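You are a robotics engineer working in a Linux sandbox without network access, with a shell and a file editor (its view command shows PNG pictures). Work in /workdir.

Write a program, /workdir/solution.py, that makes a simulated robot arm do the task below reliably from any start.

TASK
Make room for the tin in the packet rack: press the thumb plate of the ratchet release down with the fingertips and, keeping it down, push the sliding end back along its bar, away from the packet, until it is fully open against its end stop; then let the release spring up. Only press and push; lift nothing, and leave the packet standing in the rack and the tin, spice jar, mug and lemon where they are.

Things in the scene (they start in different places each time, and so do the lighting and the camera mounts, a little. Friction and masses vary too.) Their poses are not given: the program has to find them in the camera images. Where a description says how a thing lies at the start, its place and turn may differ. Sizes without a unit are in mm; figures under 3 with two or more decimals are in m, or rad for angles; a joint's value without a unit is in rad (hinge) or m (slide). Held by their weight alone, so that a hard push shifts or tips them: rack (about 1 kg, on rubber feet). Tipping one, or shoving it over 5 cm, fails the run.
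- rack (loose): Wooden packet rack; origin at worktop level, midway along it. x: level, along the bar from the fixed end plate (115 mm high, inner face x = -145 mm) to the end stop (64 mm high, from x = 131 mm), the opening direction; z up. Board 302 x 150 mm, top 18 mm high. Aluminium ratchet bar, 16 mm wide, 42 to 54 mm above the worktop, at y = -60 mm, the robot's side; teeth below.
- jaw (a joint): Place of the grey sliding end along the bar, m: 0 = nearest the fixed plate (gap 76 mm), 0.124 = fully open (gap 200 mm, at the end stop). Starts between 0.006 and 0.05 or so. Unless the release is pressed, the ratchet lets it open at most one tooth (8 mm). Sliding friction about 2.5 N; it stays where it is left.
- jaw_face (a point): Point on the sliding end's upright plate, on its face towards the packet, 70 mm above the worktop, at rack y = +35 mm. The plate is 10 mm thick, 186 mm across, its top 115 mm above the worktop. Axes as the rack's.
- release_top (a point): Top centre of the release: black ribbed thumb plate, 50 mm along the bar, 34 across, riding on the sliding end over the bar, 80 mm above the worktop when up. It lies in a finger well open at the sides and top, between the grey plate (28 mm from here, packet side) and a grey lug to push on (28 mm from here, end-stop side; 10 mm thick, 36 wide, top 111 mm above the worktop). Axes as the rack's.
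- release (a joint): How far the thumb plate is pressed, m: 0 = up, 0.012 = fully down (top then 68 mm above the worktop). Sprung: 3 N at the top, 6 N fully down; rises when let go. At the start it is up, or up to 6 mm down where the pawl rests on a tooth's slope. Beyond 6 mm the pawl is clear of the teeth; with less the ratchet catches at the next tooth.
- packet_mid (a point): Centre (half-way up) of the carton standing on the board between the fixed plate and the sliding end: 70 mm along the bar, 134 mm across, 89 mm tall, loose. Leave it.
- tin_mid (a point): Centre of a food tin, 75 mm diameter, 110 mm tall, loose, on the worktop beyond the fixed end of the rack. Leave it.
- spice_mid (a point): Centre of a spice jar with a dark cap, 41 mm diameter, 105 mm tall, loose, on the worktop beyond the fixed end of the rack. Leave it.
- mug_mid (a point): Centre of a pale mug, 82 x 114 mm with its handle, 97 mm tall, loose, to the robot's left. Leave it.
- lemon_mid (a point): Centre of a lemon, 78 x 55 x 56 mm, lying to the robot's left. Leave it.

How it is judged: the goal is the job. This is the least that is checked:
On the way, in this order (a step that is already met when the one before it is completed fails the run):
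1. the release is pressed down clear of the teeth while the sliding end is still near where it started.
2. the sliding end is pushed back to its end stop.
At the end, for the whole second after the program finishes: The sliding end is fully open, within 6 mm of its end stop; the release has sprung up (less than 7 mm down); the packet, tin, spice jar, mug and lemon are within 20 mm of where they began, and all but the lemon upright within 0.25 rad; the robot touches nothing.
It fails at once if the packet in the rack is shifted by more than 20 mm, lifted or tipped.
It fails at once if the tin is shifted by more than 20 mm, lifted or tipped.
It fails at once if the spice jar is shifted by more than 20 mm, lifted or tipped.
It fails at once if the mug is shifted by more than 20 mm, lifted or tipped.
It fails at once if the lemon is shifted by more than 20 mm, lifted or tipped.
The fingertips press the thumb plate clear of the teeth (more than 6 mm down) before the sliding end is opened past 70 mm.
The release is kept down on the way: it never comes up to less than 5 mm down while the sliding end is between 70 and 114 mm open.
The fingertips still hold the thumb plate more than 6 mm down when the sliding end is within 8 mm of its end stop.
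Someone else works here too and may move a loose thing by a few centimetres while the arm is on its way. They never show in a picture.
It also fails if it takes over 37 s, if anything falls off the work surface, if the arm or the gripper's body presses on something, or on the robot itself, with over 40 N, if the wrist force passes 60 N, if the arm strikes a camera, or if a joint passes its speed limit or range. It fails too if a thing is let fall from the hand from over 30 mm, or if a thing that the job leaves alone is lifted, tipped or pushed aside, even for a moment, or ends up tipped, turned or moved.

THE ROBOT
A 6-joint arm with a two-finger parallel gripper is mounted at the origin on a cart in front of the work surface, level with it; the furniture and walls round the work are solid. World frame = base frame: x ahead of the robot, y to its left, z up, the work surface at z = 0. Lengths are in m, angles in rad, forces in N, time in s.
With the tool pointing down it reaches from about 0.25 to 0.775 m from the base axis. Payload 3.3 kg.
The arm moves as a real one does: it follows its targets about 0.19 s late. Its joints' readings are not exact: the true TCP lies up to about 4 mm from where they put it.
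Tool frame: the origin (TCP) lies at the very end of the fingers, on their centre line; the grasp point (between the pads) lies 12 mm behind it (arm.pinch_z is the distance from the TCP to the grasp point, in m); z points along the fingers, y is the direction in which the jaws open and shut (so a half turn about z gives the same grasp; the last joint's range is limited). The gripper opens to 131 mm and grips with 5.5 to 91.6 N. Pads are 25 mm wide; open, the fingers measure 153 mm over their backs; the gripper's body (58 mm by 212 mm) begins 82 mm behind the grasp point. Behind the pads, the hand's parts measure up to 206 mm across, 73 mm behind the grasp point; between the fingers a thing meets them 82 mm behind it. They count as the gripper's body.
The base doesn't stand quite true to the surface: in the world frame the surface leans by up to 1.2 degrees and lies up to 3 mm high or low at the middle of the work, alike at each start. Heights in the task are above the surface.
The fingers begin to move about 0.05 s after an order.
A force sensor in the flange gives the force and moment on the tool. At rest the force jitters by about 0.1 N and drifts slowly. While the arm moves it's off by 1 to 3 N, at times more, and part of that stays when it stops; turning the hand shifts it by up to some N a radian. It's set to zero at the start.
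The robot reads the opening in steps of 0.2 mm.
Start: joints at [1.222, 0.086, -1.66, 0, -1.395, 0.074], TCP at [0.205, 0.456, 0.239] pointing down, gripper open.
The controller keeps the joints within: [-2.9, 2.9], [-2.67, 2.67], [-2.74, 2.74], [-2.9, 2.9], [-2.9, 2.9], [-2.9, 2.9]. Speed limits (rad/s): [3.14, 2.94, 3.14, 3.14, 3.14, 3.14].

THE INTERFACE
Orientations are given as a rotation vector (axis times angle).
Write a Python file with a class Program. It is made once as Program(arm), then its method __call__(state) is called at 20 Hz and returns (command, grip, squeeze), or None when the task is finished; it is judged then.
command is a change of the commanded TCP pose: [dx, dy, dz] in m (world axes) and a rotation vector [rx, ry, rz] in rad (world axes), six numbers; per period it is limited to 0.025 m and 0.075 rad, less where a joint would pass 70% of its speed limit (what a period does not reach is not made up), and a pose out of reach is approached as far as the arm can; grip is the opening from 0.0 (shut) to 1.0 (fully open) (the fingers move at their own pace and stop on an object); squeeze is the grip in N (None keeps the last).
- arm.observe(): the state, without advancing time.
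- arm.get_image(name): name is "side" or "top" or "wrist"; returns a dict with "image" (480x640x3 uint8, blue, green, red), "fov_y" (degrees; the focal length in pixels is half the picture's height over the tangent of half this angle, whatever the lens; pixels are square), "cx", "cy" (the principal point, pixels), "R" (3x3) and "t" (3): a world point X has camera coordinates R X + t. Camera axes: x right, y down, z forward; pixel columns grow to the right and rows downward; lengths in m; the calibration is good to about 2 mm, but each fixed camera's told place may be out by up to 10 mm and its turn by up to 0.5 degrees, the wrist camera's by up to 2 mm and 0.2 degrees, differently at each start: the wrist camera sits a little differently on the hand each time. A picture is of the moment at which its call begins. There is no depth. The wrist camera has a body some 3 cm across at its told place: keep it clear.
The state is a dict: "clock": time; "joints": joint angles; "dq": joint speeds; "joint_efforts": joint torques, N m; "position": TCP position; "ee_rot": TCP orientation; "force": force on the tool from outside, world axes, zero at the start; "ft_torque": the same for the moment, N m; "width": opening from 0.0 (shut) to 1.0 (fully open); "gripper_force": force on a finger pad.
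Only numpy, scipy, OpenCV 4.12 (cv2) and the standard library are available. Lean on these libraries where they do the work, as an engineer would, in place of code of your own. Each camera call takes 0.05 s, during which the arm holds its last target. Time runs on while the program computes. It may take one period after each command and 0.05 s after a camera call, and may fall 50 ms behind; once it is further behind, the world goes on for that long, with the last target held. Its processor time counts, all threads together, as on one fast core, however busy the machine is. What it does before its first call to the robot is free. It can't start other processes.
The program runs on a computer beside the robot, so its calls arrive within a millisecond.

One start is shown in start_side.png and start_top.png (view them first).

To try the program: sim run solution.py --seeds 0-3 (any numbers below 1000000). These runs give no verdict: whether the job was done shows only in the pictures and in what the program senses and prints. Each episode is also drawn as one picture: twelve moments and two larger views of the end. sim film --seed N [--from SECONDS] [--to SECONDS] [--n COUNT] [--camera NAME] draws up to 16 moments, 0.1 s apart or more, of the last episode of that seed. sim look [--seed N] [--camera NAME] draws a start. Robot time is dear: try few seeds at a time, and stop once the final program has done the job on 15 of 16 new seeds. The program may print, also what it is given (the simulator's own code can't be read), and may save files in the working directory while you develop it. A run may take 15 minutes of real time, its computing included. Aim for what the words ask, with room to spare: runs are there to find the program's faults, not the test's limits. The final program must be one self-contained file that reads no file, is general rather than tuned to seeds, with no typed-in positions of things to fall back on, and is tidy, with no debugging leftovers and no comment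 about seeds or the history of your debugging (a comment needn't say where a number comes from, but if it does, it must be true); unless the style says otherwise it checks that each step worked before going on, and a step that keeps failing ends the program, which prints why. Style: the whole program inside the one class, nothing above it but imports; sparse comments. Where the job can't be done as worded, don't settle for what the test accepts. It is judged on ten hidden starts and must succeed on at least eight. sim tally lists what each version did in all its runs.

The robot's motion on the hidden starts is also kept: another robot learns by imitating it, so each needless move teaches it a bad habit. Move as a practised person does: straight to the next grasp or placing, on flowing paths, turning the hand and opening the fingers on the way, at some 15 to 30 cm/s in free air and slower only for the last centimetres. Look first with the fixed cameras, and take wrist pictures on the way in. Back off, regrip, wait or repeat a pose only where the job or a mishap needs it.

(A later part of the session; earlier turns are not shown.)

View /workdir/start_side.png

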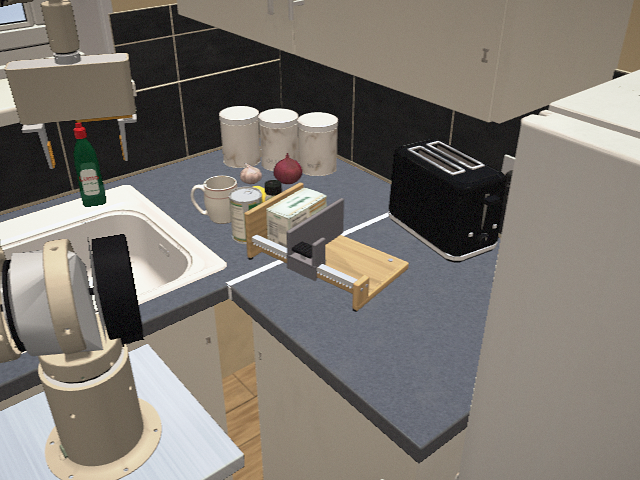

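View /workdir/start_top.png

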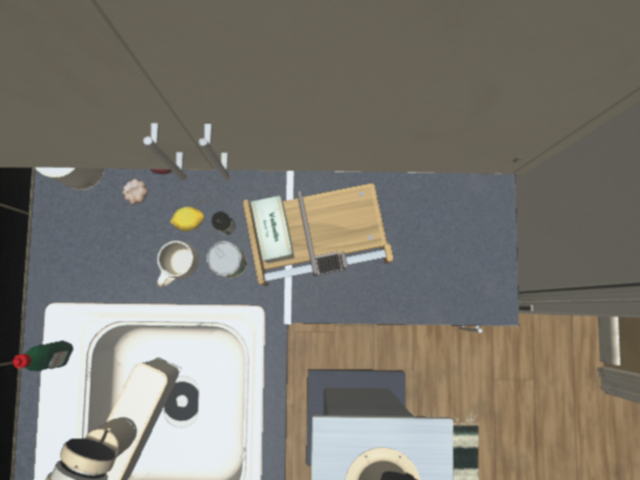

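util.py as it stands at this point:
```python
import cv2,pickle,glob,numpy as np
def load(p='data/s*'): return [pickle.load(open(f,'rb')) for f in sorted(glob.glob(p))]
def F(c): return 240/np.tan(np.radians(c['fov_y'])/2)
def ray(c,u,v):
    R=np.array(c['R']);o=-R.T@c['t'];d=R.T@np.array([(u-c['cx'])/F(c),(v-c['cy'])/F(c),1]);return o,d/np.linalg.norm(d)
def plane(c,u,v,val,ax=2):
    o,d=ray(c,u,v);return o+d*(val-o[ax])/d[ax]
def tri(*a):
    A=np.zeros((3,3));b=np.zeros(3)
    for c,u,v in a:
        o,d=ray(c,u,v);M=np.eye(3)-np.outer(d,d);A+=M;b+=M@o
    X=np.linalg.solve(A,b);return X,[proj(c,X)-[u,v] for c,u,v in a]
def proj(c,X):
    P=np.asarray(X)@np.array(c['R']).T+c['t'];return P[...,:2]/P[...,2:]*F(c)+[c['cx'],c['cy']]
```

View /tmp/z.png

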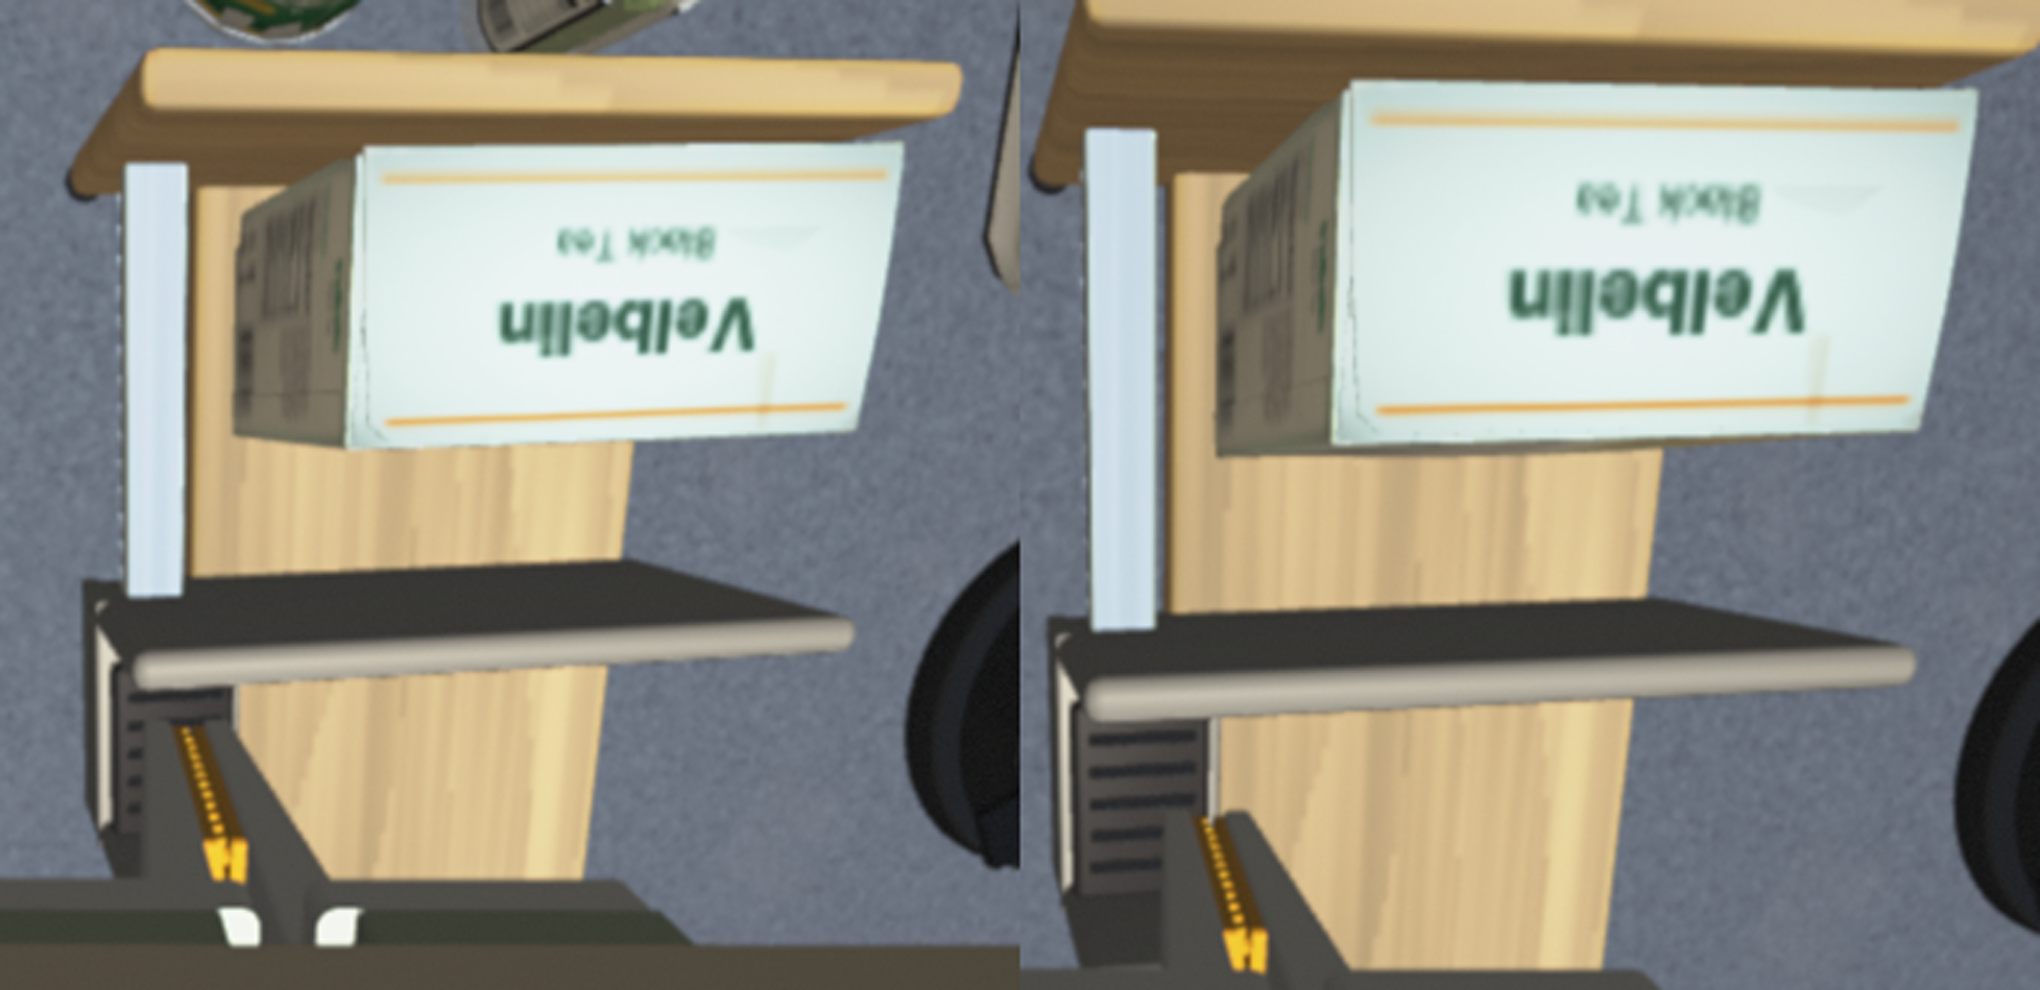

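```bash
cd /workdir; python3 -c "
from util import *
np.set_printoptions(precision=1,suppress=True)
D=load('d1/*');A=D[2]['pics'][13];B=D[2]['pics'][-1]
def T(a,b):
  X,e=tri((A,300+(a[0]+.5)/3-.5,30+(a[1]+.5)/3-.5),(B,300+(b[0]-1020+.5)/3-.5,(b[1]+.5)/3-.5));return X*1000,e
P={'bar0a':T((126,164),(1087,129)),'bar0b':T((187,164),(1156,130)),'bar1a':T((128,597),(1093,630)),'bar1b':T((182,596),(1155,628)),
'board0':T((196,186),(1172,173)),'slbotfar':T((630,560),(1660,598)),'sltopfar':T((853,633),(1915,664)),'sltopnear':T((134,672),(1087,700)),'carr':T((83,581),(1048,619))}
for k,v in P.items(): print(k,v)
fb=lambda u,v,z:plane(B,300+(u-1020+.5)/3-.5,(v+.5)/3-.5,z)*1000
fa=lambda u,v,z:plane(A,300+(u+.5)/3-.5,30+(v+.5)/3-.5,z)*1000
for dz in (0,.004):
  a=(fb(1087,129,.054+dz)+fb(1156,130,.054+dz))/2;b=(fb(1093,630,.054+dz)+fb(1155,628,.054+dz))/2
  ex=(b-a)/np.linalg.norm(b-a);ey=np.array([-ex[1],ex[0],0]);L=lambda X:np.array([(X-a)@ex-145,(X-a)@ey-60])
  print(dz)
  for n,u,v,z in [('bar',1087,129,54),('bar',1156,130,54),('barend',1125,629,54),('board',1172,173,18),('board',1170,612,18),('boardfar',1662,450,18),('boardfar',1603,960,18),('slbot',1660,598,20),('slbot',1200,612,20),('sltop back',1300,716,113),('sltop back',1880,684,113),('sltop front',1300,674,113),('near',1087,700,113),('far',1915,664,113),('thumb',1080,800,80),('thumb',1205,800,80),('fix in',1200,28,114)]: print(n,L(fb(u,v,z/1000+dz)))
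  for n,u,v,z in [('bar',126,164,54),('fix out',200,49,114),('fix out',900,62,114),('fix in',200,109,114),('near',142,80,114),('far',961,85,114)]: print('A',n,L(fa(u,v,z/1000+dz)))
"
```

```text
bar0a (array([475.8,  65.8,  56.6]), [array([ 0.4, -0.2]), array([-0.5,  0.3])])
bar0b (array([491.1,  62.6,  57.9]), [array([ 0.3, -0.2]), array([-0.4,  0.2])])
bar1a (array([453.7, -46.6,  57.6]), [array([ 0.2, -0.1]), array([-0.2,  0.2])])
bar1b (array([468.8, -49.3,  60. ]), [array([ 0.4, -0.3]), array([-0.4,  0.3])])
board0 (array([502.7,  60.6,  18.9]), [array([ 0.1, -0.1]), array([-0.2,  0.1])])
slbotfar (array([614.7, -76.9,  43.3]), [array([0.7, 0.1]), array([-0.8, -0.1])])
sltopfar (array([619.6, -81.6, 121.3]), [array([0.2, 0.1]), array([-0.3, -0.1])])
sltopnear (array([444.3, -49.3, 115. ]), [array([ 0.4, -0.4]), array([-0.4,  0.4])])
carr (array([444.8, -46.9,  24.3]), [array([ 0., -0.]), array([-0.1,  0.1])])
0
bar [-145.  -68.]
bar [-145.  -52.]
barend [-29.  -59.8]
board [-144.4  -41. ]
board [-27.5 -40.8]
boardfar [-71.3 108.5]
boardfar [ 96.6 110. ]
slbot [-27.1 112.5]
slbot [-27.5 -32.2]
sltop back [-19.4 -31.9]
sltop back [-20.8 101.9]
sltop front [-28.4 -32.2]
near [-24.8 -76.9]
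far [-25.1 109.7]
thumb [  8. -75.]
thumb [  9.7 -44.1]
fix in [-145.3  -55.3]
A bar [-144.3  -68.6]
A fix out [-156.2  -63.8]
A fix out [-155.7   93.5]
A fix in [-145.   -63.6]
A near [-150.3  -75.8]
A far [-151.2  109.4]
0.004
bar [-145.   -67.9]
bar [-145.   -52.1]
barend [-30.8 -59.8]
board [-144.6  -41.2]
board [-29.2 -40.9]
boardfar [-72.4 106.3]
boardfar [ 93.3 107.8]
slbot [-28.8 110.3]
slbot [-29.2 -32.5]
sltop back [-21.6 -32.6]
sltop back [-22.9  98.6]
sltop front [-30.4 -33. ]
near [-26.8 -76.7]
far [-27.1 106.2]
thumb [  5.5 -74.9]
thumb [  7.2 -44.4]
fix in [-145.   -55.6]
A bar [-144.7  -68.6]
A fix out [-156.2  -64.2]
A fix out [-155.7   90.4]
A fix in [-145.3  -64. ]
A near [-150.5  -75.9]
A far [-151.4  106.1]
```

```bash
cd /workdir; cat > vis.py <<'E'
import cv2
import numpy as np
from scipy.spatial.transform import Rotation


class Program:
    # Rack model in mm, rack frame; the sliding parts are given at jaw = 0.
    # Edges: two ends, a direction towards the brighter side, whether it slides.
    EDGES = [
        ((-142, -68, 54), (128, -68, 54), (0, 1, 0), 0),        # bar
        ((-142, -52, 54), (128, -52, 54), (0, -1, 0), 0),
        ((-145, -66, 54), (-145, -54, 54), (1, 0, 0), 0),
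        ((-140, -40, 17), (148, -40, 17), (0, 1, 0), 0),        # board
        ((-140, 110, 17), (148, 110, 17), (0, -1, 0), 0),
        ((151, -36, 17), (151, 106, 17), (-1, 0, 0), 0),
        ((-156.5, -72, 114), (-156.5, 106, 114), (1, 0, 0), 0),  # fixed plate
        ((-145.5, -72, 114), (-145.5, 106, 114), (-1, 0, 0), 0),
        ((-154, -76, 114), (-148, -76, 114), (0, 1, 0), 0),
        ((-154, 110, 114), (-148, 110, 114), (0, -1, 0), 0),
        ((-69, -66, 54), (-69, -54, 54), (-1, 0, 0), 1),        # bar meeting the sliding end
        ((7, -66, 54), (7, -54, 54), (1, 0, 0), 1),
        ((-69, -34, 20), (-69, 104, 20), (-1, 0, 0), 1),        # grey plate
        ((-59, -34, 20), (-59, 104, 20), (1, 0, 0), 1),
        ((-59.5, -30, 113), (-59.5, 60, 113), (1, 0, 0), 1),
    ]
    # Solids that hide edges: low corner, high corner, whether it slides.
    SOLIDS = [
        ((-157, -76, 4), (-145, 110, 115), 0),
        ((-143, -34, 18), (-70, 104, 108), 0),
        ((-145, -68, 42), (131, -52, 54), 0),
        ((131, -78, 4), (145, -42, 64), 0),
        ((-69, -76, 20), (-59, 110, 115), 1),
        ((-69, -78, 30), (7, -42, 80), 1),
        ((-3, -78, 30), (7, -42, 111), 1),
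    ]
    OPEN = 0.124

    def __init__(self, arm):
        self.arm = arm
        points, along, bright, slides = [], [], [], []
        for a, b, side, slide in self.EDGES:
            a, b = np.array(a) / 1000, np.array(b) / 1000
            length = np.linalg.norm(b - a)
            for point in np.linspace(a, b, max(5, int(length / 0.007))):
                points.append(point)
                along.append((b - a) / length)
                bright.append(side)
                slides.append(slide)
        self.points, self.along, self.bright = np.array(points), np.array(along), np.array(bright)
        self.slides = np.array(slides, bool)
        self.solids = np.array([s[:2] for s in self.SOLIDS]) / 1000
        self.solid_slides = np.array([s[2] for s in self.SOLIDS])

    # Vision. A rack pose is (x, y, z, yaw, pitch, roll, jaw).

    @staticmethod
    def axes(pose):
        return Rotation.from_euler("ZYX", pose[3:6]).as_matrix()

    @staticmethod
    def prepare(shot, tcp=None):
        focal = shot["image"].shape[0] / 2 / np.tan(np.radians(shot["fov_y"]) / 2)
        R, t = np.array(shot["R"]), np.array(shot["t"])
        K = np.array([[focal, 0, shot["cx"]], [0, focal, shot["cy"]], [0, 0, 1]])
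        red = cv2.GaussianBlur(shot["image"][..., 2].astype(np.float32), (0, 0), 0.8)
        view = {"P": K @ np.c_[R, t], "eye": -R.T @ t, "focal": focal, "light": np.sqrt(red),
                "free": np.zeros(red.shape, np.uint8)}
        view["free"][6:-6, 6:-6] = 1
        if tcp is not None:
            u, v = Program.project(view, tcp).astype(int)
            view["free"][v + 48:] = 0
            view["free"][v - 6:, u - 22:u + 55] = 0
        return view

    @staticmethod
    def project(view, points):
        p = points @ view["P"][:, :3].T + view["P"][:, 3]
        return p[..., :2] / p[..., 2:]

    @staticmethod
    def sample(image, pixels):
        return cv2.remap(image, pixels.astype(np.float32), None, cv2.INTER_LINEAR)

    def place(self, pose):
        return (self.points + np.outer(self.slides, [pose[6], 0, 0])) @ self.axes(pose).T + pose[:3]

    def outline(self, view, pose):
        """Edge points in the world, their pixels, normals towards the bright side, and which the rack leaves in sight."""
        axes, world = self.axes(pose), self.place(pose)
        pixels = self.project(view, world)
        tangent = self.project(view, world + 0.001 * self.along @ axes.T) - pixels
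        normal = tangent[:, ::-1] * [1, -1] / np.linalg.norm(tangent, axis=1, keepdims=True)
        side = self.project(view, world + 0.001 * self.bright @ axes.T) - pixels
        normal *= np.sign((normal * side).sum(1, keepdims=True))
        local = (world - pose[:3]) @ axes
        rays = (view["eye"] - world) @ axes
        rays /= np.linalg.norm(rays, axis=1, keepdims=True)
        solids = self.solids + np.outer(self.solid_slides, [pose[6], 0, 0])[:, None]
        hits = (solids[:, :, None] - local) / rays
        hidden = hits.max(1).min(2) > np.maximum(hits.min(1).max(2), 0.004)
        return world, pixels, normal, ~hidden.any(0)

    def in_sight(self, view, pixels):
        return cv2.remap(view["free"], pixels.astype(np.float32), None, cv2.INTER_NEAREST) > 0

    def search(self, view, guess, reach, turn):
        """Best match of the model's edges over a grid of places and turns round the guess, then over the jaw."""
        step = 0.005
        sigma = 0.5 * step * view["focal"] / np.linalg.norm(view["eye"] - guess[:3])
        smooth = cv2.GaussianBlur(view["light"], (0, 0), sigma)
        slope = cv2.merge([cv2.Sobel(smooth, cv2.CV_32F, *d) * view["free"] for d in ((1, 0), (0, 1))]) * (sigma / 8)

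        def match(pixels, normal):
            g = self.sample(slope, pixels)
            return np.clip(g[..., 0] * normal[..., 0] + g[..., 1] * normal[..., 1], -0.3, 0.7)

        grid = np.mgrid[-reach[0]:reach[0]:step, -reach[1]:reach[1]:step].reshape(2, -1).T
        shifts = (grid @ view["P"][:, :2].T).astype(np.float32)
        best, top = None, -np.inf
        for yaw in np.arange(-turn, turn + 0.01, 0.05):
            pose = guess + [0, 0, 0, yaw, 0, 0, 0]
            world, _, normal, seen = self.outline(view, pose)
            use = np.flatnonzero(seen & ~self.slides)[::3]
            p = (world[use] @ view["P"][:, :3].T + view["P"][:, 3]).astype(np.float32)
            u, v, w = (p[:, None, i] + shifts[:, i] for i in range(3))
            score = match(cv2.merge([u / w, v / w]), normal[use, None].astype(np.float32)).mean(0)
            if score.max() > top:
                top, best = score.max(), pose
                best[:2] += grid[score.argmax()]
        jaws = np.arange(0, self.OPEN + 0.002, 0.003)
        world, _, normal, seen = self.outline(view, best)
        use = seen & self.slides
        moved = world[use] + (jaws - best[6])[:, None, None] * self.axes(best)[:, 0]
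        best[6] = jaws[match(self.project(view, moved), normal[use]).sum(1).argmax()]
        return best

    def fit(self, view, guess):
        """Pull the model's edges onto the picture's. Returns the pose, or None if the match is poor."""
        pose = guess.copy()
        spread = np.array([0.02, 0.02, 0.003, 0.1, 0.008, 0.008, 0.02])
        per_mm = view["focal"] / np.linalg.norm(view["eye"] - guess[:3]) / 1000
        for reach in (max(4, 10 * per_mm), max(3, 5 * per_mm), 3):
            world, pixels, normal, seen = self.outline(view, pose)
            seen &= self.in_sight(view, pixels[None])[0]
            if (seen & self.slides).sum() < 8 or seen.sum() < 50:
                self.q=(seen.sum(),)
                return None
            offsets = np.arange(-np.ceil(reach) - 0.5, np.ceil(reach) + 0.6, 0.5)
            profile = self.sample(view["light"], pixels[:, None] + offsets[:, None] * normal[:, None])
            rise = profile[:, 2:] - profile[:, :-2]
            peak = (rise * np.exp(-0.5 * (offsets[1:-1] / reach) ** 2)).argmax(1)
            miss = offsets[1:-1][peak]
            found = seen & (rise[np.arange(len(peak)), peak] > 0.3)
            J = np.stack([((self.project(view, self.place(pose + d)) - pixels) * normal).sum(1)
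                          for d in np.diag(spread) * 0.01], 1) * 100
            prior = np.r_[0, 0, -pose[2], 0, -pose[4:6], 0] / spread
            change = np.zeros(7)
            for scale in (reach, reach / 2, reach / 4, 1.0):
                weight = found / (1 + ((miss - J @ change) / scale) ** 2) / 4
                change = np.linalg.solve((J.T * weight) @ J + np.eye(7), J.T @ (weight * miss) + prior)
            pose += change * spread
        good = found & (np.abs(miss - J @ change) < 1.5)
        self.q=(seen.sum(),good[seen & ~self.slides].mean().round(2), good[seen & self.slides].mean().round(2))
        self.dbg=(pixels,seen,good,miss-J@change)
        return pose
E
cat > tv.py <<'E'
from util import *
from vis import Program
import time
cv2.setNumThreads(1)
np.set_printoptions(precision=4,suppress=True,linewidth=170)
P=Program(None)
def draw(c,crop=None,k=3):
    im=cv2.resize(c['image'],None,fx=k,fy=k,interpolation=cv2.INTER_CUBIC);px,seen,good,_=P.dbg
    for p,s,g in zip(px,seen,good):
        if s: cv2.circle(im,tuple(((p+.5)*k-.5).round().astype(int)),2,(0,255,0) if g else (0,0,255),-1)
    m=px[seen].mean(0)*k;x=int(np.clip(m[0]-400,0,640*k-800));y=int(np.clip(m[1]-400,0,480*k-800))
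    return im[y:y+800,x:x+800]
G=np.array([.55,.05,0,-np.pi/2,0,0,.03])
ims=[]
for d in load()+load('d1/*'):
    t=time.time();v=P.prepare(d['top']);a=P.search(v,G,(.16,.3),.6);t1=time.time();b=P.fit(v,a);print(a,b,P.q,round(t1-t,3),round(time.time()-t1,3))
    i1=draw(d['top'],k=4)
    v=P.prepare(d['side']);a=P.search(v,b,(.04,.04),.05);s=P.fit(v,a);print('    side',s,P.q)
    i2=draw(d['side'],k=4)
    for i,c in enumerate(d.get('pics',[])):
        if i<6 or i>16: continue
        t=time.time();v=P.prepare(c,c['st']['position']);a=P.search(v,b+[.03,-.02,0,.07,0,0,0],(.06,.06),.15);t1=time.time();w=P.fit(v,a);print('   ',i,w,P.q,round(t1-t,3),round(time.time()-t1,3))
        if i==13:i3=draw(c,k=2)
    if 'pics' in d: ims.append(cv2.hconcat([i1,i2,i3]))
cv2.imwrite('/tmp/z.png',cv2.vconcat(ims[1:]))
E
python3 tv.py
```

View /tmp/z.png

```text
[ 0.495   0.155   0.     -1.8208  0.      0.      0.018 ] [ 0.4955  0.1571 -0.001  -1.8088  0.0079  0.0005  0.0188] (np.int64(230), np.float64(0.97), np.float64(1.0)) 0.889 0.011
    side [ 0.4996  0.1736 -0.0012 -1.8051 -0.0061  0.0039  0.0083] (np.int64(185), np.float64(0.93), np.float64(0.48))
[ 0.555  -0.08    0.     -1.7708  0.      0.      0.009 ] [ 0.5533 -0.0792 -0.0011 -1.7923  0.0058 -0.0002  0.0091] (np.int64(200), np.float64(0.98), np.float64(1.0)) 0.847 0.012
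    side [ 0.5453 -0.0751 -0.0057 -1.7903 -0.0128 -0.005  -0.    ] (np.int64(192), np.float64(0.84), np.float64(0.45))
[ 0.56    0.14    0.     -1.1708  0.      0.      0.048 ] [ 0.5571  0.1393 -0.0018 -1.1941  0.0034 -0.0017  0.0498] (np.int64(227), np.float64(0.94), np.float64(1.0)) 0.469 0.013
    side [ 0.5615  0.1438 -0.0046 -1.1896 -0.0086 -0.0046  0.0386] (np.int64(204), np.float64(0.83), np.float64(1.0))
[ 0.535   0.175   0.     -1.3208  0.      0.      0.045 ] [ 0.5329  0.1763 -0.0022 -1.3394  0.0046 -0.002   0.0484] (np.int64(231), np.float64(0.93), np.float64(1.0)) 0.456 0.012
    side [ 0.5402  0.1505 -0.002  -1.3378 -0.0031 -0.0055  0.0389] (np.int64(185), np.float64(0.9), np.float64(0.68))
[ 0.515  -0.09    0.     -1.7708  0.      0.      0.039 ] [ 0.5147 -0.0895 -0.0018 -1.7658  0.005   0.      0.0437] (np.int64(217), np.float64(0.98), np.float64(0.97)) 0.454 0.012
    side [ 0.5202 -0.0803 -0.0006 -1.7584 -0.0062  0.0027  0.0323] (np.int64(187), np.float64(0.88), np.float64(0.81))
[ 0.585   0.15    0.     -1.2208  0.      0.      0.048 ] [ 0.5822  0.1483 -0.0019 -1.2229  0.0029 -0.0028  0.049 ] (np.int64(227), np.float64(0.8), np.float64(1.0)) 0.487 0.012
    side [ 0.5862  0.1414 -0.0048 -1.2168 -0.0072 -0.0042  0.0407] (np.int64(205), np.float64(0.92), np.float64(0.75))
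[ 0.585   0.15    0.     -1.2208  0.      0.      0.048 ] [ 0.5822  0.1483 -0.0019 -1.2229  0.0029 -0.0028  0.049 ] (np.int64(227), np.float64(0.8), np.float64(1.0)) 0.456 0.012
    side [ 0.5862  0.1414 -0.0048 -1.2168 -0.0072 -0.0042  0.0407] (np.int64(205), np.float64(0.92), np.float64(0.75))
    6 [ 0.5857  0.1443  0.0002 -1.2133  0.0008 -0.0018  0.0388] (np.int64(91), np.float64(0.89), np.float64(0.5)) 0.029 0.012
    7 [ 0.5867  0.1423 -0.0032 -1.2166 -0.0015 -0.0055  0.04  ] (np.int64(120), np.float64(0.96), np.float64(0.72)) 0.032 0.014
    8 [ 0.5868  0.1422 -0.0032 -1.2191 -0.0048 -0.0046  0.0539] (np.int64(145), np.float64(0.97), np.float64(0.54)) 0.03 0.012
    9 [ 0.5869  0.1425 -0.0035 -1.2188 -0.0042 -0.0057  0.0533] (np.int64(145), np.float64(0.97), np.float64(0.61)) 0.03 0.013
    10 [ 0.5869  0.1427 -0.0033 -1.2204 -0.0056 -0.0054  0.0521] (np.int64(160), np.float64(0.93), np.float64(0.53)) 0.028 0.012
    11 [ 0.5869  0.1429 -0.0029 -1.2213 -0.0068 -0.005   0.0507] (np.int64(170), np.float64(0.95), np.float64(0.69)) 0.033 0.014
    12 [ 0.587   0.1433 -0.0032 -1.222  -0.0067 -0.0046  0.0502] (np.int64(171), np.float64(0.94), np.float64(0.67)) 0.038 0.013
    13 [ 0.587   0.1435 -0.0031 -1.223  -0.007  -0.0045  0.05  ] (np.int64(169), np.float64(0.96), np.float64(0.81)) 0.033 0.013
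    14 [ 0.587   0.1436 -0.0029 -1.2228 -0.0064 -0.0052  0.0498] (np.int64(171), np.float64(0.96), np.float64(0.75)) 0.038 0.013
    15 [ 0.5871  0.1437 -0.0029 -1.223  -0.0068 -0.0052  0.0498] (np.int64(171), np.float64(0.97), np.float64(0.75)) 0.038 0.014
    16 [ 0.5873  0.1439 -0.0035 -1.2221 -0.0081 -0.0047  0.0501] (np.int64(154), np.float64(0.95), np.float64(0.83)) 0.046 0.017
[ 0.56    0.14    0.     -1.1708  0.      0.      0.048 ] [ 0.5571  0.1393 -0.0018 -1.1941  0.0034 -0.0017  0.0498] (np.int64(227), np.float64(0.94), np.float64(1.0)) 0.537 0.012
    side [ 0.5615  0.1438 -0.0046 -1.1896 -0.0086 -0.0046  0.0386] (np.int64(204), np.float64(0.83), np.float64(1.0))
    6 [ 0.5537  0.1444 -0.0012 -1.1967  0.0016 -0.0042  0.04  ] (np.int64(106), np.float64(0.89), np.float64(0.47)) 0.025 0.012
    7 [ 0.5541  0.1442 -0.0022 -1.1988 -0.0003 -0.0058  0.0497] (np.int64(122), np.float64(0.97), np.float64(0.69)) 0.025 0.012
    8 [ 0.5541  0.1443 -0.0022 -1.2023 -0.0031 -0.004   0.0535] (np.int64(145), np.float64(0.99), np.float64(0.53)) 0.026 0.011
    9 [ 0.5542  0.1448 -0.0023 -1.2017 -0.0036 -0.0055  0.0532] (np.int64(151), np.float64(0.98), np.float64(0.61)) 0.025 0.011
    10 [ 0.5541  0.1452 -0.0021 -1.205  -0.0074 -0.003   0.0508] (np.int64(166), np.float64(0.96), np.float64(0.64)) 0.027 0.011
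    11 [ 0.5542  0.1456 -0.0019 -1.2035 -0.0048 -0.0037  0.0504] (np.int64(171), np.float64(0.94), np.float64(0.67)) 0.03 0.009
    12 [ 0.5543  0.1459 -0.0018 -1.2038 -0.0054 -0.0035  0.05  ] (np.int64(171), np.float64(0.96), np.float64(0.75)) 0.03 0.011
    13 [ 0.5542  0.1461 -0.0014 -1.2047 -0.0061 -0.0037  0.0497] (np.int64(174), np.float64(0.96), np.float64(0.75)) 0.032 0.011
    14 [ 0.5541  0.1462 -0.0011 -1.2047 -0.0055 -0.0039  0.0495] (np.int64(160), np.float64(0.94), np.float64(0.83)) 0.031 0.011
    15 [ 0.5544  0.1466 -0.002  -1.2044 -0.0095 -0.0028  0.05  ] (np.int64(135), np.float64(0.92), np.float64(0.92)) 0.031 0.011
    16 [ 0.5617  0.1282 -0.0019 -1.2045 -0.0099 -0.0016  0.0301] (np.int64(164), np.float64(0.59), np.float64(0.94)) 0.032 0.011
[ 0.515  -0.09    0.     -1.7708  0.      0.      0.039 ] [ 0.5147 -0.0895 -0.0018 -1.7658  0.005   0.      0.0437] (np.int64(217), np.float64(0.98), np.float64(0.97)) 0.483 0.007
    side [ 0.5202 -0.0803 -0.0006 -1.7584 -0.0062  0.0027  0.0323] (np.int64(187), np.float64(0.88), np.float64(0.81))
    6 None (np.int64(37),) 0.025 0.001
    7 None (np.int64(62),) 0.024 0.001
    8 [ 0.5134 -0.0906  0.0002 -1.7643  0.0005 -0.0015  0.0449] (np.int64(85), np.float64(0.78), np.float64(0.62)) 0.033 0.011
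    9 [ 0.5139 -0.0906 -0.0007 -1.7651 -0.0013 -0.0021  0.0455] (np.int64(121), np.float64(0.84), np.float64(0.66)) 0.033 0.011
    10 [ 0.514  -0.0905 -0.0005 -1.768  -0.0053  0.0003  0.0433] (np.int64(135), np.float64(0.9), np.float64(0.56)) 0.034 0.012
    11 [ 0.5146 -0.0903 -0.0005 -1.7683 -0.0065  0.0031  0.0421] (np.int64(162), np.float64(0.98), np.float64(0.67)) 0.041 0.013
    12 [ 0.5145 -0.09    0.0001 -1.7688 -0.0072  0.0013  0.0413] (np.int64(165), np.float64(0.98), np.float64(0.67)) 0.04 0.013
    13 [ 0.5144 -0.0897  0.0005 -1.7685 -0.0068 -0.0003  0.0409] (np.int64(167), np.float64(0.98), np.float64(0.75)) 0.038 0.014
    14 [ 0.5146 -0.0896  0.0006 -1.7688 -0.0078 -0.0004  0.0406] (np.int64(169), np.float64(0.98), np.float64(0.78)) 0.034 0.011
    15 [ 0.5149 -0.0895  0.0002 -1.7689 -0.009   0.0008  0.0407] (np.int64(147), np.float64(0.96), np.float64(0.89)) 0.047 0.011
    16 [ 0.5149 -0.0896  0.0002 -1.7694 -0.0099  0.0027  0.0406] (np.int64(137), np.float64(0.96), np.float64(0.92)) 0.027 0.012
```

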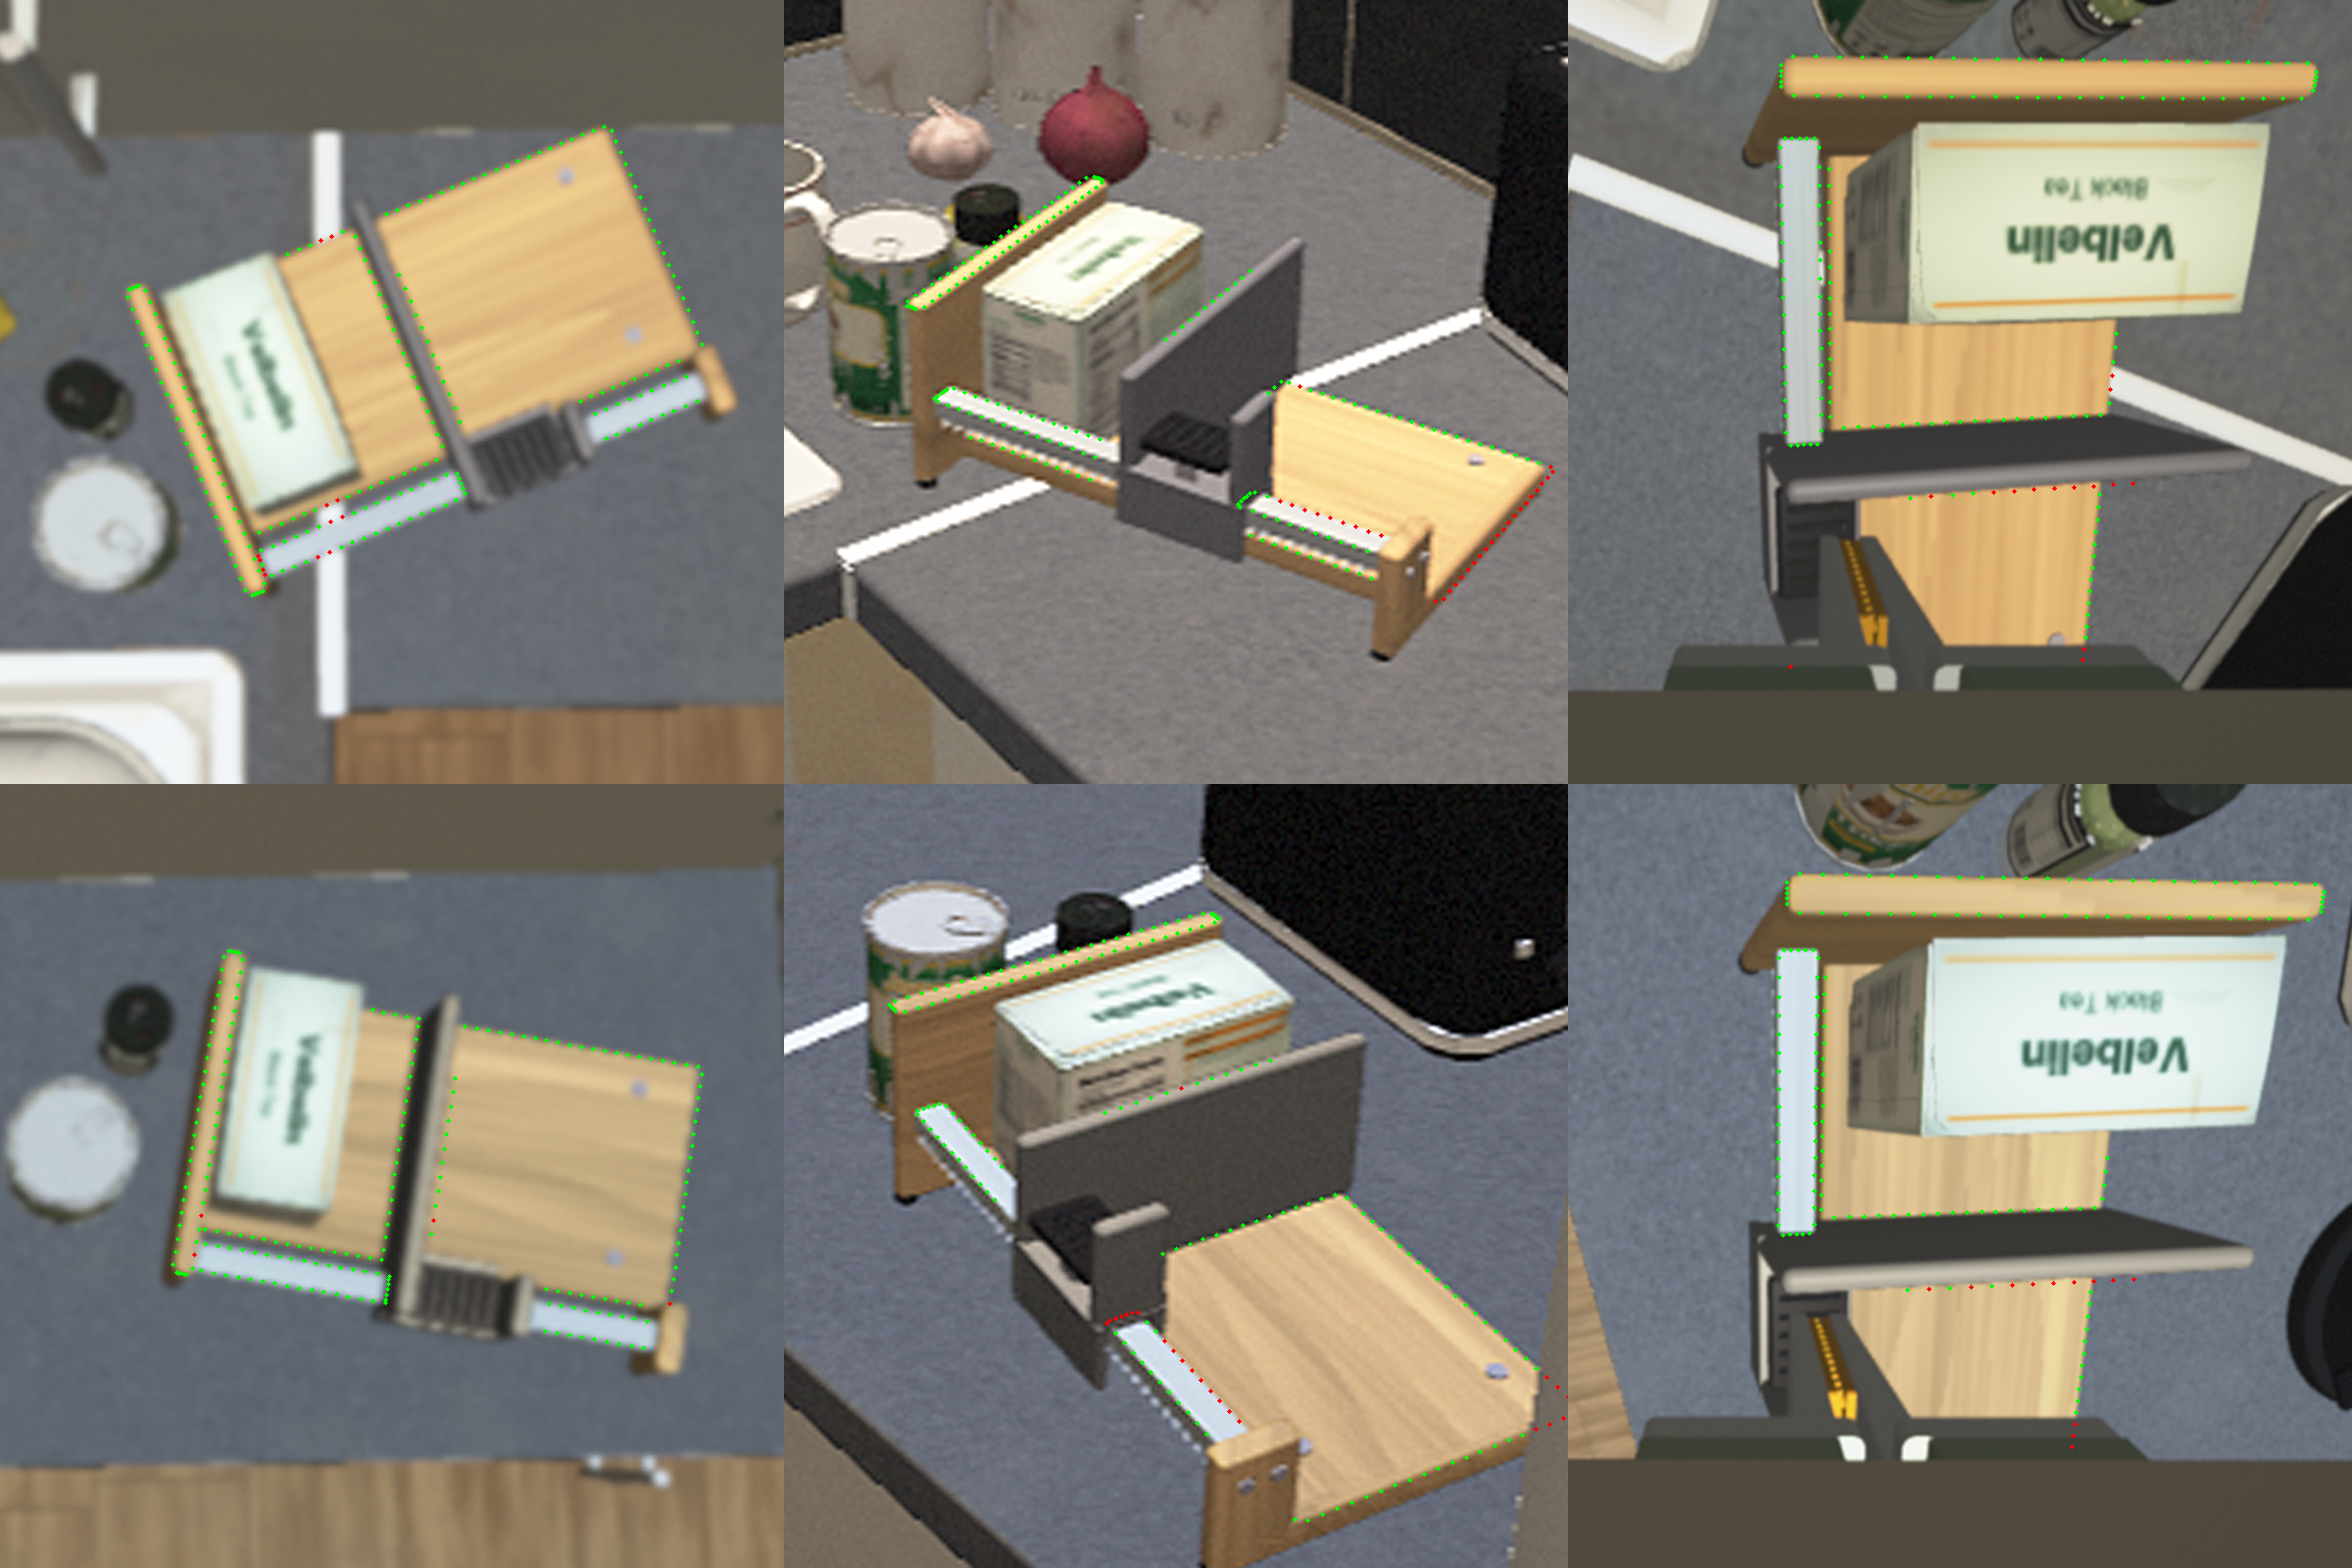

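```bash
cd /workdir; cat > solution.py <<'E'
import cv2
import numpy as np
from scipy.spatial.transform import Rotation


class Program:
    """Presses the ratchet release with shut fingers and slides the rack open to its end stop.

    A rack pose is (x, y, z, yaw, pitch, roll, jaw).
    """

    class Failed(Exception):
        pass

    # The rack in its own frame, in mm, sliding parts at jaw = 0.
    # Edges: two ends, the way to the brighter side, whether it slides.
    EDGES = [
        ((-142, -68, 54), (128, -68, 54), (0, 1, 0), False),  # bar
        ((-142, -52, 54), (128, -52, 54), (0, -1, 0), False),
        ((-145, -66, 54), (-145, -54, 54), (1, 0, 0), False),
        ((-140, -40, 17), (148, -40, 17), (0, 1, 0), False),  # board
        ((-140, 110, 17), (148, 110, 17), (0, -1, 0), False),
        ((151, -36, 17), (151, 106, 17), (-1, 0, 0), False),
        ((-156.5, -72, 114), (-156.5, 106, 114), (1, 0, 0), False),  # fixed plate
        ((-145.5, -72, 114), (-145.5, 106, 114), (-1, 0, 0), False),
        ((-154, -76, 114), (-148, -76, 114), (0, 1, 0), False),
        ((-154, 110, 114), (-148, 110, 114), (0, -1, 0), False),
        ((-69, -66, 54), (-69, -54, 54), (-1, 0, 0), True),  # sliding end on the bar
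        ((7, -66, 54), (7, -54, 54), (1, 0, 0), True),
        ((-69, -34, 20), (-69, 104, 20), (-1, 0, 0), True),  # grey plate against the board
        ((-59, -34, 20), (-59, 104, 20), (1, 0, 0), True),
        ((-59.5, -30, 111), (-59.5, 60, 111), (1, 0, 0), True),
    ]
    # Boxes that hide edges: two corners, whether it slides.
    SOLIDS = [
        ((-157, -76, 4), (-145, 110, 115), False),
        ((-143, -34, 18), (-70, 104, 108), False),
        ((-145, -68, 42), (131, -52, 54), False),
        ((131, -78, 4), (145, -42, 64), False),
        ((-69, -76, 20), (-59, 110, 111), True),
        ((-69, -78, 30), (7, -42, 80), True),
        ((-3, -78, 30), (7, -42, 111), True),
    ]
    RELEASE = np.array([-0.031, -0.060, 0.080])
    OPEN = 0.124
    STROKE = 0.012
    TO_LUG = 0.0155  # how far off the release's centre the fingers meet the lug
    PRESS_AT = 0.008  # how far off centre they press
    LEAN = 0.12  # keeps the wrist away from the wall cupboards
    PERIOD = 0.05

    def __init__(self, arm):
        self.arm = arm
        rows = []
        for a, b, bright, slides in self.EDGES:
            a, b = np.array([a, b]) / 1000
            length = np.linalg.norm(b - a)
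            rows += [(p, (b - a) / length, bright, slides) for p in np.linspace(a, b, max(5, int(length / 0.007)))]
        self.points, self.along, self.bright, self.slides = map(np.array, zip(*rows))
        self.solids = np.array([solid[:2] for solid in self.SOLIDS]) / 1000
        self.solid_slides = np.array([solid[2] for solid in self.SOLIDS])
        self.steps = self.run()

    def __call__(self, state):
        self.state = state
        try:
            return next(self.steps, None)
        except self.Failed as why:
            print("Stopped:", why)
            return None

    # The job

    def run(self):
        self.target = np.array(self.state["position"])
        self.turn = Rotation.from_rotvec(self.state["ee_rot"])
        self.velocity, self.spin = np.zeros(3), np.zeros(3)
        self.rack = self.survey("top")
        self.last_command = self.now()
        self.forces = []
        yield from self.approach()
        yield from self.press()
        yield from self.slide()
        yield from self.withdraw()

    def approach(self):
        seen = shot = -np.inf
        while True:
            axes = self.axes(self.rack)
            offset = self.press_point() - self.target
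            distance, height = np.linalg.norm(offset[:2]), -offset[2]
            if distance < 0.2 and height > 0.03 and self.now() - shot > 0.14:
                shot = self.now()
                if self.track():
                    seen = shot
            if height < 0.012:
                return
            wanted = 0.16 * min(1.0, max(distance - 0.002, 0.0) / 0.2) ** (1 / 3)
            if self.now() - seen > 0.5:
                wanted = max(wanted, 0.09)
            across = offset[:2] / max(distance, 1e-6) * min(0.25, np.sqrt(0.7 * distance), 6 * distance)
            down = np.clip(5 * (height - wanted), -0.1, min(0.12, 0.02 + 1.6 * height))
            hand = Rotation.from_matrix(axes * [-1, 1, -1]) * Rotation.from_rotvec([-self.LEAN, 0, 0])
            yield self.drive(np.r_[across, -down], hand)

    def press(self):
        self.tare = np.mean(self.forces[-6:], 0)
        up = self.axes(self.rack)[:, 2]
        while self.load()[2] < 9:
            depth = (self.press_point() - self.target) @ up
            if depth > 0.018:
                raise self.Failed("no bottom")
            yield self.drive(-up * np.clip(4 * (0.010 - depth), 0.006, 0.04))
        for _ in range(10):
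            yield self.drive(np.zeros(3))

    def slide(self):
        axes = self.axes(self.rack)
        stop = self.RELEASE[0] + self.OPEN + self.PRESS_AT
        while True:
            left = stop - self.local(self.target)[0]
            if left < -0.014 or self.load()[0] < -10:
                break
            rise = np.clip(0.0008 * (self.load()[2] - 9), -0.004, 0.004)
            yield self.drive(axes @ [np.clip(3 * left, 0.008, 0.08), 0, rise])

    def withdraw(self):
        axes = self.axes(self.rack)
        start = self.local(self.target)
        while True:
            here = self.local(self.target)
            if here[2] > 0.15:
                break
            yield self.drive(axes @ [4 * (start[0] - 0.005 - here[0]), 0, min(0.15, 0.03 + 4 * (here[2] - start[2]))])
        for _ in range(8):
            yield self.drive(np.zeros(3))

    # Motion and touch

    def now(self):
        return self.arm.observe()["clock"]

    def drive(self, velocity, hand=None):
        """One command, easing towards a velocity and a hand orientation; it makes up for time spent on pictures."""
        now = self.now()
        dt = np.clip(now - self.last_command, self.PERIOD, 2 * self.PERIOD)
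        self.last_command = now
        self.forces.append(np.array(self.state["force"]))
        spin = np.zeros(3) if hand is None else self.limit(3 * (hand * self.turn.inv()).as_rotvec(), 0.7)
        self.velocity = self.velocity + self.limit(velocity - self.velocity, 0.7 * dt)
        self.spin = self.spin + self.limit(spin - self.spin, 2.0 * dt)
        step = self.limit(self.velocity * dt, 0.025)
        self.target = self.target + step
        self.turn = Rotation.from_rotvec(self.spin * dt) * self.turn
        return np.r_[step, self.spin * dt], 0.0, 20.0

    @staticmethod
    def limit(vector, size):
        return vector * min(1.0, size / max(np.linalg.norm(vector), 1e-9))

    def load(self):
        """Contact force on the fingers, in the rack's axes."""
        return (self.state["force"] - self.tare) @ self.axes(self.rack)

    def local(self, point):
        return (point - self.rack[:3]) @ self.axes(self.rack)

    def press_point(self):
        return self.rack[:3] + self.axes(self.rack) @ (self.RELEASE + [self.rack[6] + self.PRESS_AT, 0, 0])

    @staticmethod
    def axes(pose):
        return Rotation.from_euler("ZYX", pose[3:6]).as_matrix()

    # Vision

    def survey(self, camera):
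        """Search the arm's reach on the worktop for the rack, its bar towards the robot."""
        view = self.look(camera)
        middle = np.array([0.55, 0.05, 0, -np.pi / 2, 0, 0, 0.03])
        return self.fit(view, self.search(view, middle, (0.16, 0.3), 0.6, 0.007))

    def track(self):
        view = self.look("wrist")
        pose = self.fit(view, self.rack)
        if pose is None:
            pose = self.fit(view, self.search(view, self.rack, (0.07, 0.07), 0.2, 0.005))
        if pose is not None:
            self.rack = pose
        return pose is not None

    def look(self, camera):
        tcp = np.array(self.arm.observe()["position"])
        shot = self.arm.get_image(camera)
        red = shot["image"][..., 2].astype(np.float32)
        focal = red.shape[0] / 2 / np.tan(np.radians(shot["fov_y"]) / 2)
        R, t = np.array(shot["R"]), np.array(shot["t"])
        K = np.array([[focal, 0, shot["cx"]], [0, focal, shot["cy"]], [0, 0, 1]])
        free = np.zeros(red.shape, np.uint8)
        free[6:-6, 6:-6] = 1
        view = {"P": K @ np.c_[R, t], "eye": -R.T @ t, "focal": focal, "free": free,
                "light": np.sqrt(cv2.GaussianBlur(red, (0, 0), 0.8))}
        if camera == "wrist":  # blank the hand
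            u, v = self.project(view, tcp).astype(int)
            free[v + 22:] = 0
            free[v - 28:, u - 22:u + 50] = 0
        return view

    @staticmethod
    def project(view, points):
        p = points @ view["P"][:, :3].T + view["P"][:, 3]
        return p[..., :2] / p[..., 2:]

    @staticmethod
    def sample(image, pixels):
        return cv2.remap(image, pixels.astype(np.float32), None, cv2.INTER_LINEAR)

    def place(self, pose):
        return (self.points + np.outer(self.slides, [pose[6], 0, 0])) @ self.axes(pose).T + pose[:3]

    def outline(self, view, pose):
        """The edge points in the world and in the picture, normals to their bright side, and which are not hidden."""
        axes, world = self.axes(pose), self.place(pose)
        pixels = self.project(view, world)
        tangent = self.project(view, world + 0.001 * self.along @ axes.T) - pixels
        normal = tangent[:, ::-1] * [1, -1] / np.linalg.norm(tangent, axis=1, keepdims=True)
        bright = self.project(view, world + 0.001 * self.bright @ axes.T) - pixels
        normal *= np.sign((normal * bright).sum(1, keepdims=True))
        local = (world - pose[:3]) @ axes
        rays = (view["eye"] - world) @ axes
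        rays /= np.linalg.norm(rays, axis=1, keepdims=True)
        solids = self.solids + np.outer(self.solid_slides, [pose[6], 0, 0])[:, None]
        hits = (solids[:, :, None] - local) / rays
        hidden = (hits.max(1).min(2) > np.maximum(hits.min(1).max(2), 0.004)).any(0)
        # The grey plate's top only stands against the board when seen from above or behind.
        hidden |= self.slides & (local[:, 2] > 0.1) & (rays[:, 0] > 0.1)
        return world, pixels, normal, ~hidden

    def search(self, view, guess, reach, turn, step):
        """Best match of the edges over a grid of places and turns round the guess, then over the jaw's range."""
        sigma = 0.5 * step * view["focal"] / np.linalg.norm(view["eye"] - guess[:3])
        smooth = cv2.GaussianBlur(view["light"], (0, 0), sigma) * (sigma / 8)
        slope = cv2.merge([cv2.Sobel(smooth, cv2.CV_32F, *order) * view["free"] for order in ((1, 0), (0, 1))])

        def match(pixels, normal):
            g = self.sample(slope, pixels)
            return np.clip(g[..., 0] * normal[..., 0] + g[..., 1] * normal[..., 1], -0.3, 0.7)

        grid = np.mgrid[-reach[0]:reach[0]:step, -reach[1]:reach[1]:step].reshape(2, -1).T
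        shifts = (view["P"][:, :2] @ grid.T).astype(np.float32)
        best, top = None, -np.inf
        for yaw in np.arange(-turn, turn + 0.01, 0.05):
            pose = guess + [0, 0, 0, yaw, 0, 0, 0]
            world, _, normal, seen = self.outline(view, pose)
            use = np.flatnonzero(seen & ~self.slides)[::3]
            p = (world[use] @ view["P"][:, :3].T + view["P"][:, 3]).astype(np.float32)
            u, v, w = (p[:, i, None] + shifts[i] for i in range(3))
            score = match(cv2.merge([u / w, v / w]), normal[use, None].astype(np.float32)).mean(0)
            if score.max() > top:
                best, top = pose, score.max()
                best[:2] += grid[score.argmax()]
        jaws = np.arange(0, self.OPEN + 0.002, 0.003)
        world, _, normal, seen = self.outline(view, best)
        use = seen & self.slides
        if use.any():
            moved = world[use] + (jaws - best[6])[:, None, None] * self.axes(best)[:, 0]
            best[6] = jaws[match(self.project(view, moved), normal[use]).sum(1).argmax()]
        return best

    def fit(self, view, guess):
        """Pull the model's edges onto the picture's by robust least squares; None if they match poorly."""
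        pose = guess.copy()
        spread = np.array([0.02, 0.02, 0.003, 0.1, 0.012, 0.012, 0.02])
        per_mm = view["focal"] / np.linalg.norm(view["eye"] - guess[:3]) / 1000
        for reach in (max(4, 10 * per_mm), max(3, 5 * per_mm), 3):
            _, pixels, normal, seen = self.outline(view, pose)
            seen &= self.sample(view["free"], pixels[None])[0] > 0
            if seen.sum() < 70 or (seen & self.slides).sum() < 8:
                return None
            offsets = np.arange(-np.ceil(reach) - 0.5, np.ceil(reach) + 0.6, 0.5)
            profile = self.sample(view["light"], pixels[:, None] + offsets[:, None] * normal[:, None])
            rise = profile[:, 2:] - profile[:, :-2]
            peak = (rise * np.exp(-0.5 * (offsets[1:-1] / reach) ** 2)).argmax(1)
            miss = offsets[1:-1][peak]
            found = seen & (rise[np.arange(len(peak)), peak] > 0.3)
            J = 100 * np.stack([((self.project(view, self.place(pose + nudge)) - pixels) * normal).sum(1)
                                for nudge in np.diag(spread) / 100], 1)
            level = -pose * [0, 0, 1, 0, 1, 1, 0] / spread
            change = np.zeros(7)
            for scale in (reach, reach / 2, reach / 4, 1.0):
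                weight = 0.25 * found / (1 + ((miss - J @ change) / scale) ** 2)
                change = np.linalg.solve((J.T * weight) @ J + np.eye(7), J.T @ (weight * miss) + level)
            pose += change * spread
        good = found & (np.abs(miss - J @ change) < 1.5)
        self.q = (int(seen.sum()), good[seen & ~self.slides].mean().round(2), good[seen & self.slides].mean().round(2))
        if good[seen & ~self.slides].mean() < 0.7 or good[seen & self.slides].mean() < 0.5:
            return None
        return pose
E
cat > hook.py <<'E'

import pickle, os, time
_Base = Program
class _Arm:
    def __init__(s, arm): s.a=arm; s.pics=[]
    def observe(s): return s.a.observe()
    def get_image(s, n):
        st=s.a.observe(); c=s.a.get_image(n); s.pics.append(dict(c,name=n,st=st)); return c
class Program(_Base):
    def __init__(s, arm):
        super().__init__(_Arm(arm)); s.log=[]; s.fits=[]
    def fit(s, v, g):
        s.q=None; p=super().fit(v,g); s.fits.append((s.now(),s.arm.pics[-1]['name'],p,s.q)); return p
    def __call__(s, st):
        t=time.process_time()
        r=super().__call__(st)
        g=s.steps.gi_yieldfrom
        s.log.append(dict(st=st,target=s.target.copy(),rack=getattr(s,'rack',None),tare=getattr(s,'tare',None),phase=g.__name__ if g else '',cpu=time.process_time()-t))
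        if r is None:
            for n in ('wrist','side','top'): s.arm.get_image(n)
            f='logs/%d_%d.pkl'%(time.time(),os.getpid())
            pickle.dump(dict(log=s.log,fits=s.fits,pics=s.arm.pics),open(f,'wb')); print(f,'t=%.2f'%st['clock'],np.round(s.rack,4))
        return r
E
cat > show.py <<'E'
import pickle,sys,numpy as np
from solution import Program
np.set_printoptions(precision=1,suppress=True,linewidth=170,floatmode='fixed',sign=' ')
d=pickle.load(open(sys.argv[1],'rb'))
for t,n,p,q in d['fits']: print(round(t,2),n,None if p is None else p*1000,q)
for l in d['log']:
    r=l['rack'];A=Program.axes(r);s=l['st']
    print('%.2f %-9s'%(s['clock'],l['phase']),(l['target']-r[:3])@A*1000,(s['position']-r[:3])@A*1000,(s['force']-(0 if l['tare'] is None else l['tare']))@A,'%.3f'%l['cpu'])
E
mkdir -p logs; python3 -c "
from util import *
from solution import Program
class A:
  def observe(s): return s.c.get('st',{'position':[0,0,0]})
  def get_image(s,n): return s.c
a=A();P=Program(a)
np.set_printoptions(precision=4,suppress=True)
for d in load()+load('d1/*'):
  for n in ('top','side'):
    a.c=d[n];print(n,P.survey(n),P.q)
  a.c=d['top'];P.rack=P.survey('top')
  for c in d.get('pics',[])[8:17]:
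    a.c=c;print('  ',P.track(),P.rack,P.q)
print(P.project(P.look('wrist'),c['st']['position']))
"
```

```text
Traceback (most recent call last):
  File "<string>", line 11, in <module>
    a.c=d[n];print(n,P.survey(n),P.q)
                     ~~~~~~~~^^^
  File "/workdir/solution.py", line 181, in survey
    return self.fit(view, self.search(view, middle, (0.16, 0.3), 0.6, 0.007))
                          ~~~~~~~~~~~^^^^^^^^^^^^^^^^^^^^^^^^^^^^^^^^^^^^^^^
  File "/workdir/solution.py", line 243, in search
    slope = cv2.merge([cv2.Sobel(smooth, cv2.CV_32F, *order) * view["free"] for order in ((1, 0), (0, 1))])
                       ~~~~~~~~~^^^^^^^^^^^^^^^^^^^^^^^^^^^^
cv2.error: OpenCV(4.12.0) /io/opencv/modules/imgproc/src/filter.simd.hpp:3096: error: (-213:The function/feature is not implemented) Unsupported combination of buffer format (=6), and destination format (=5) in function 'getLinearColumnFilter'
```

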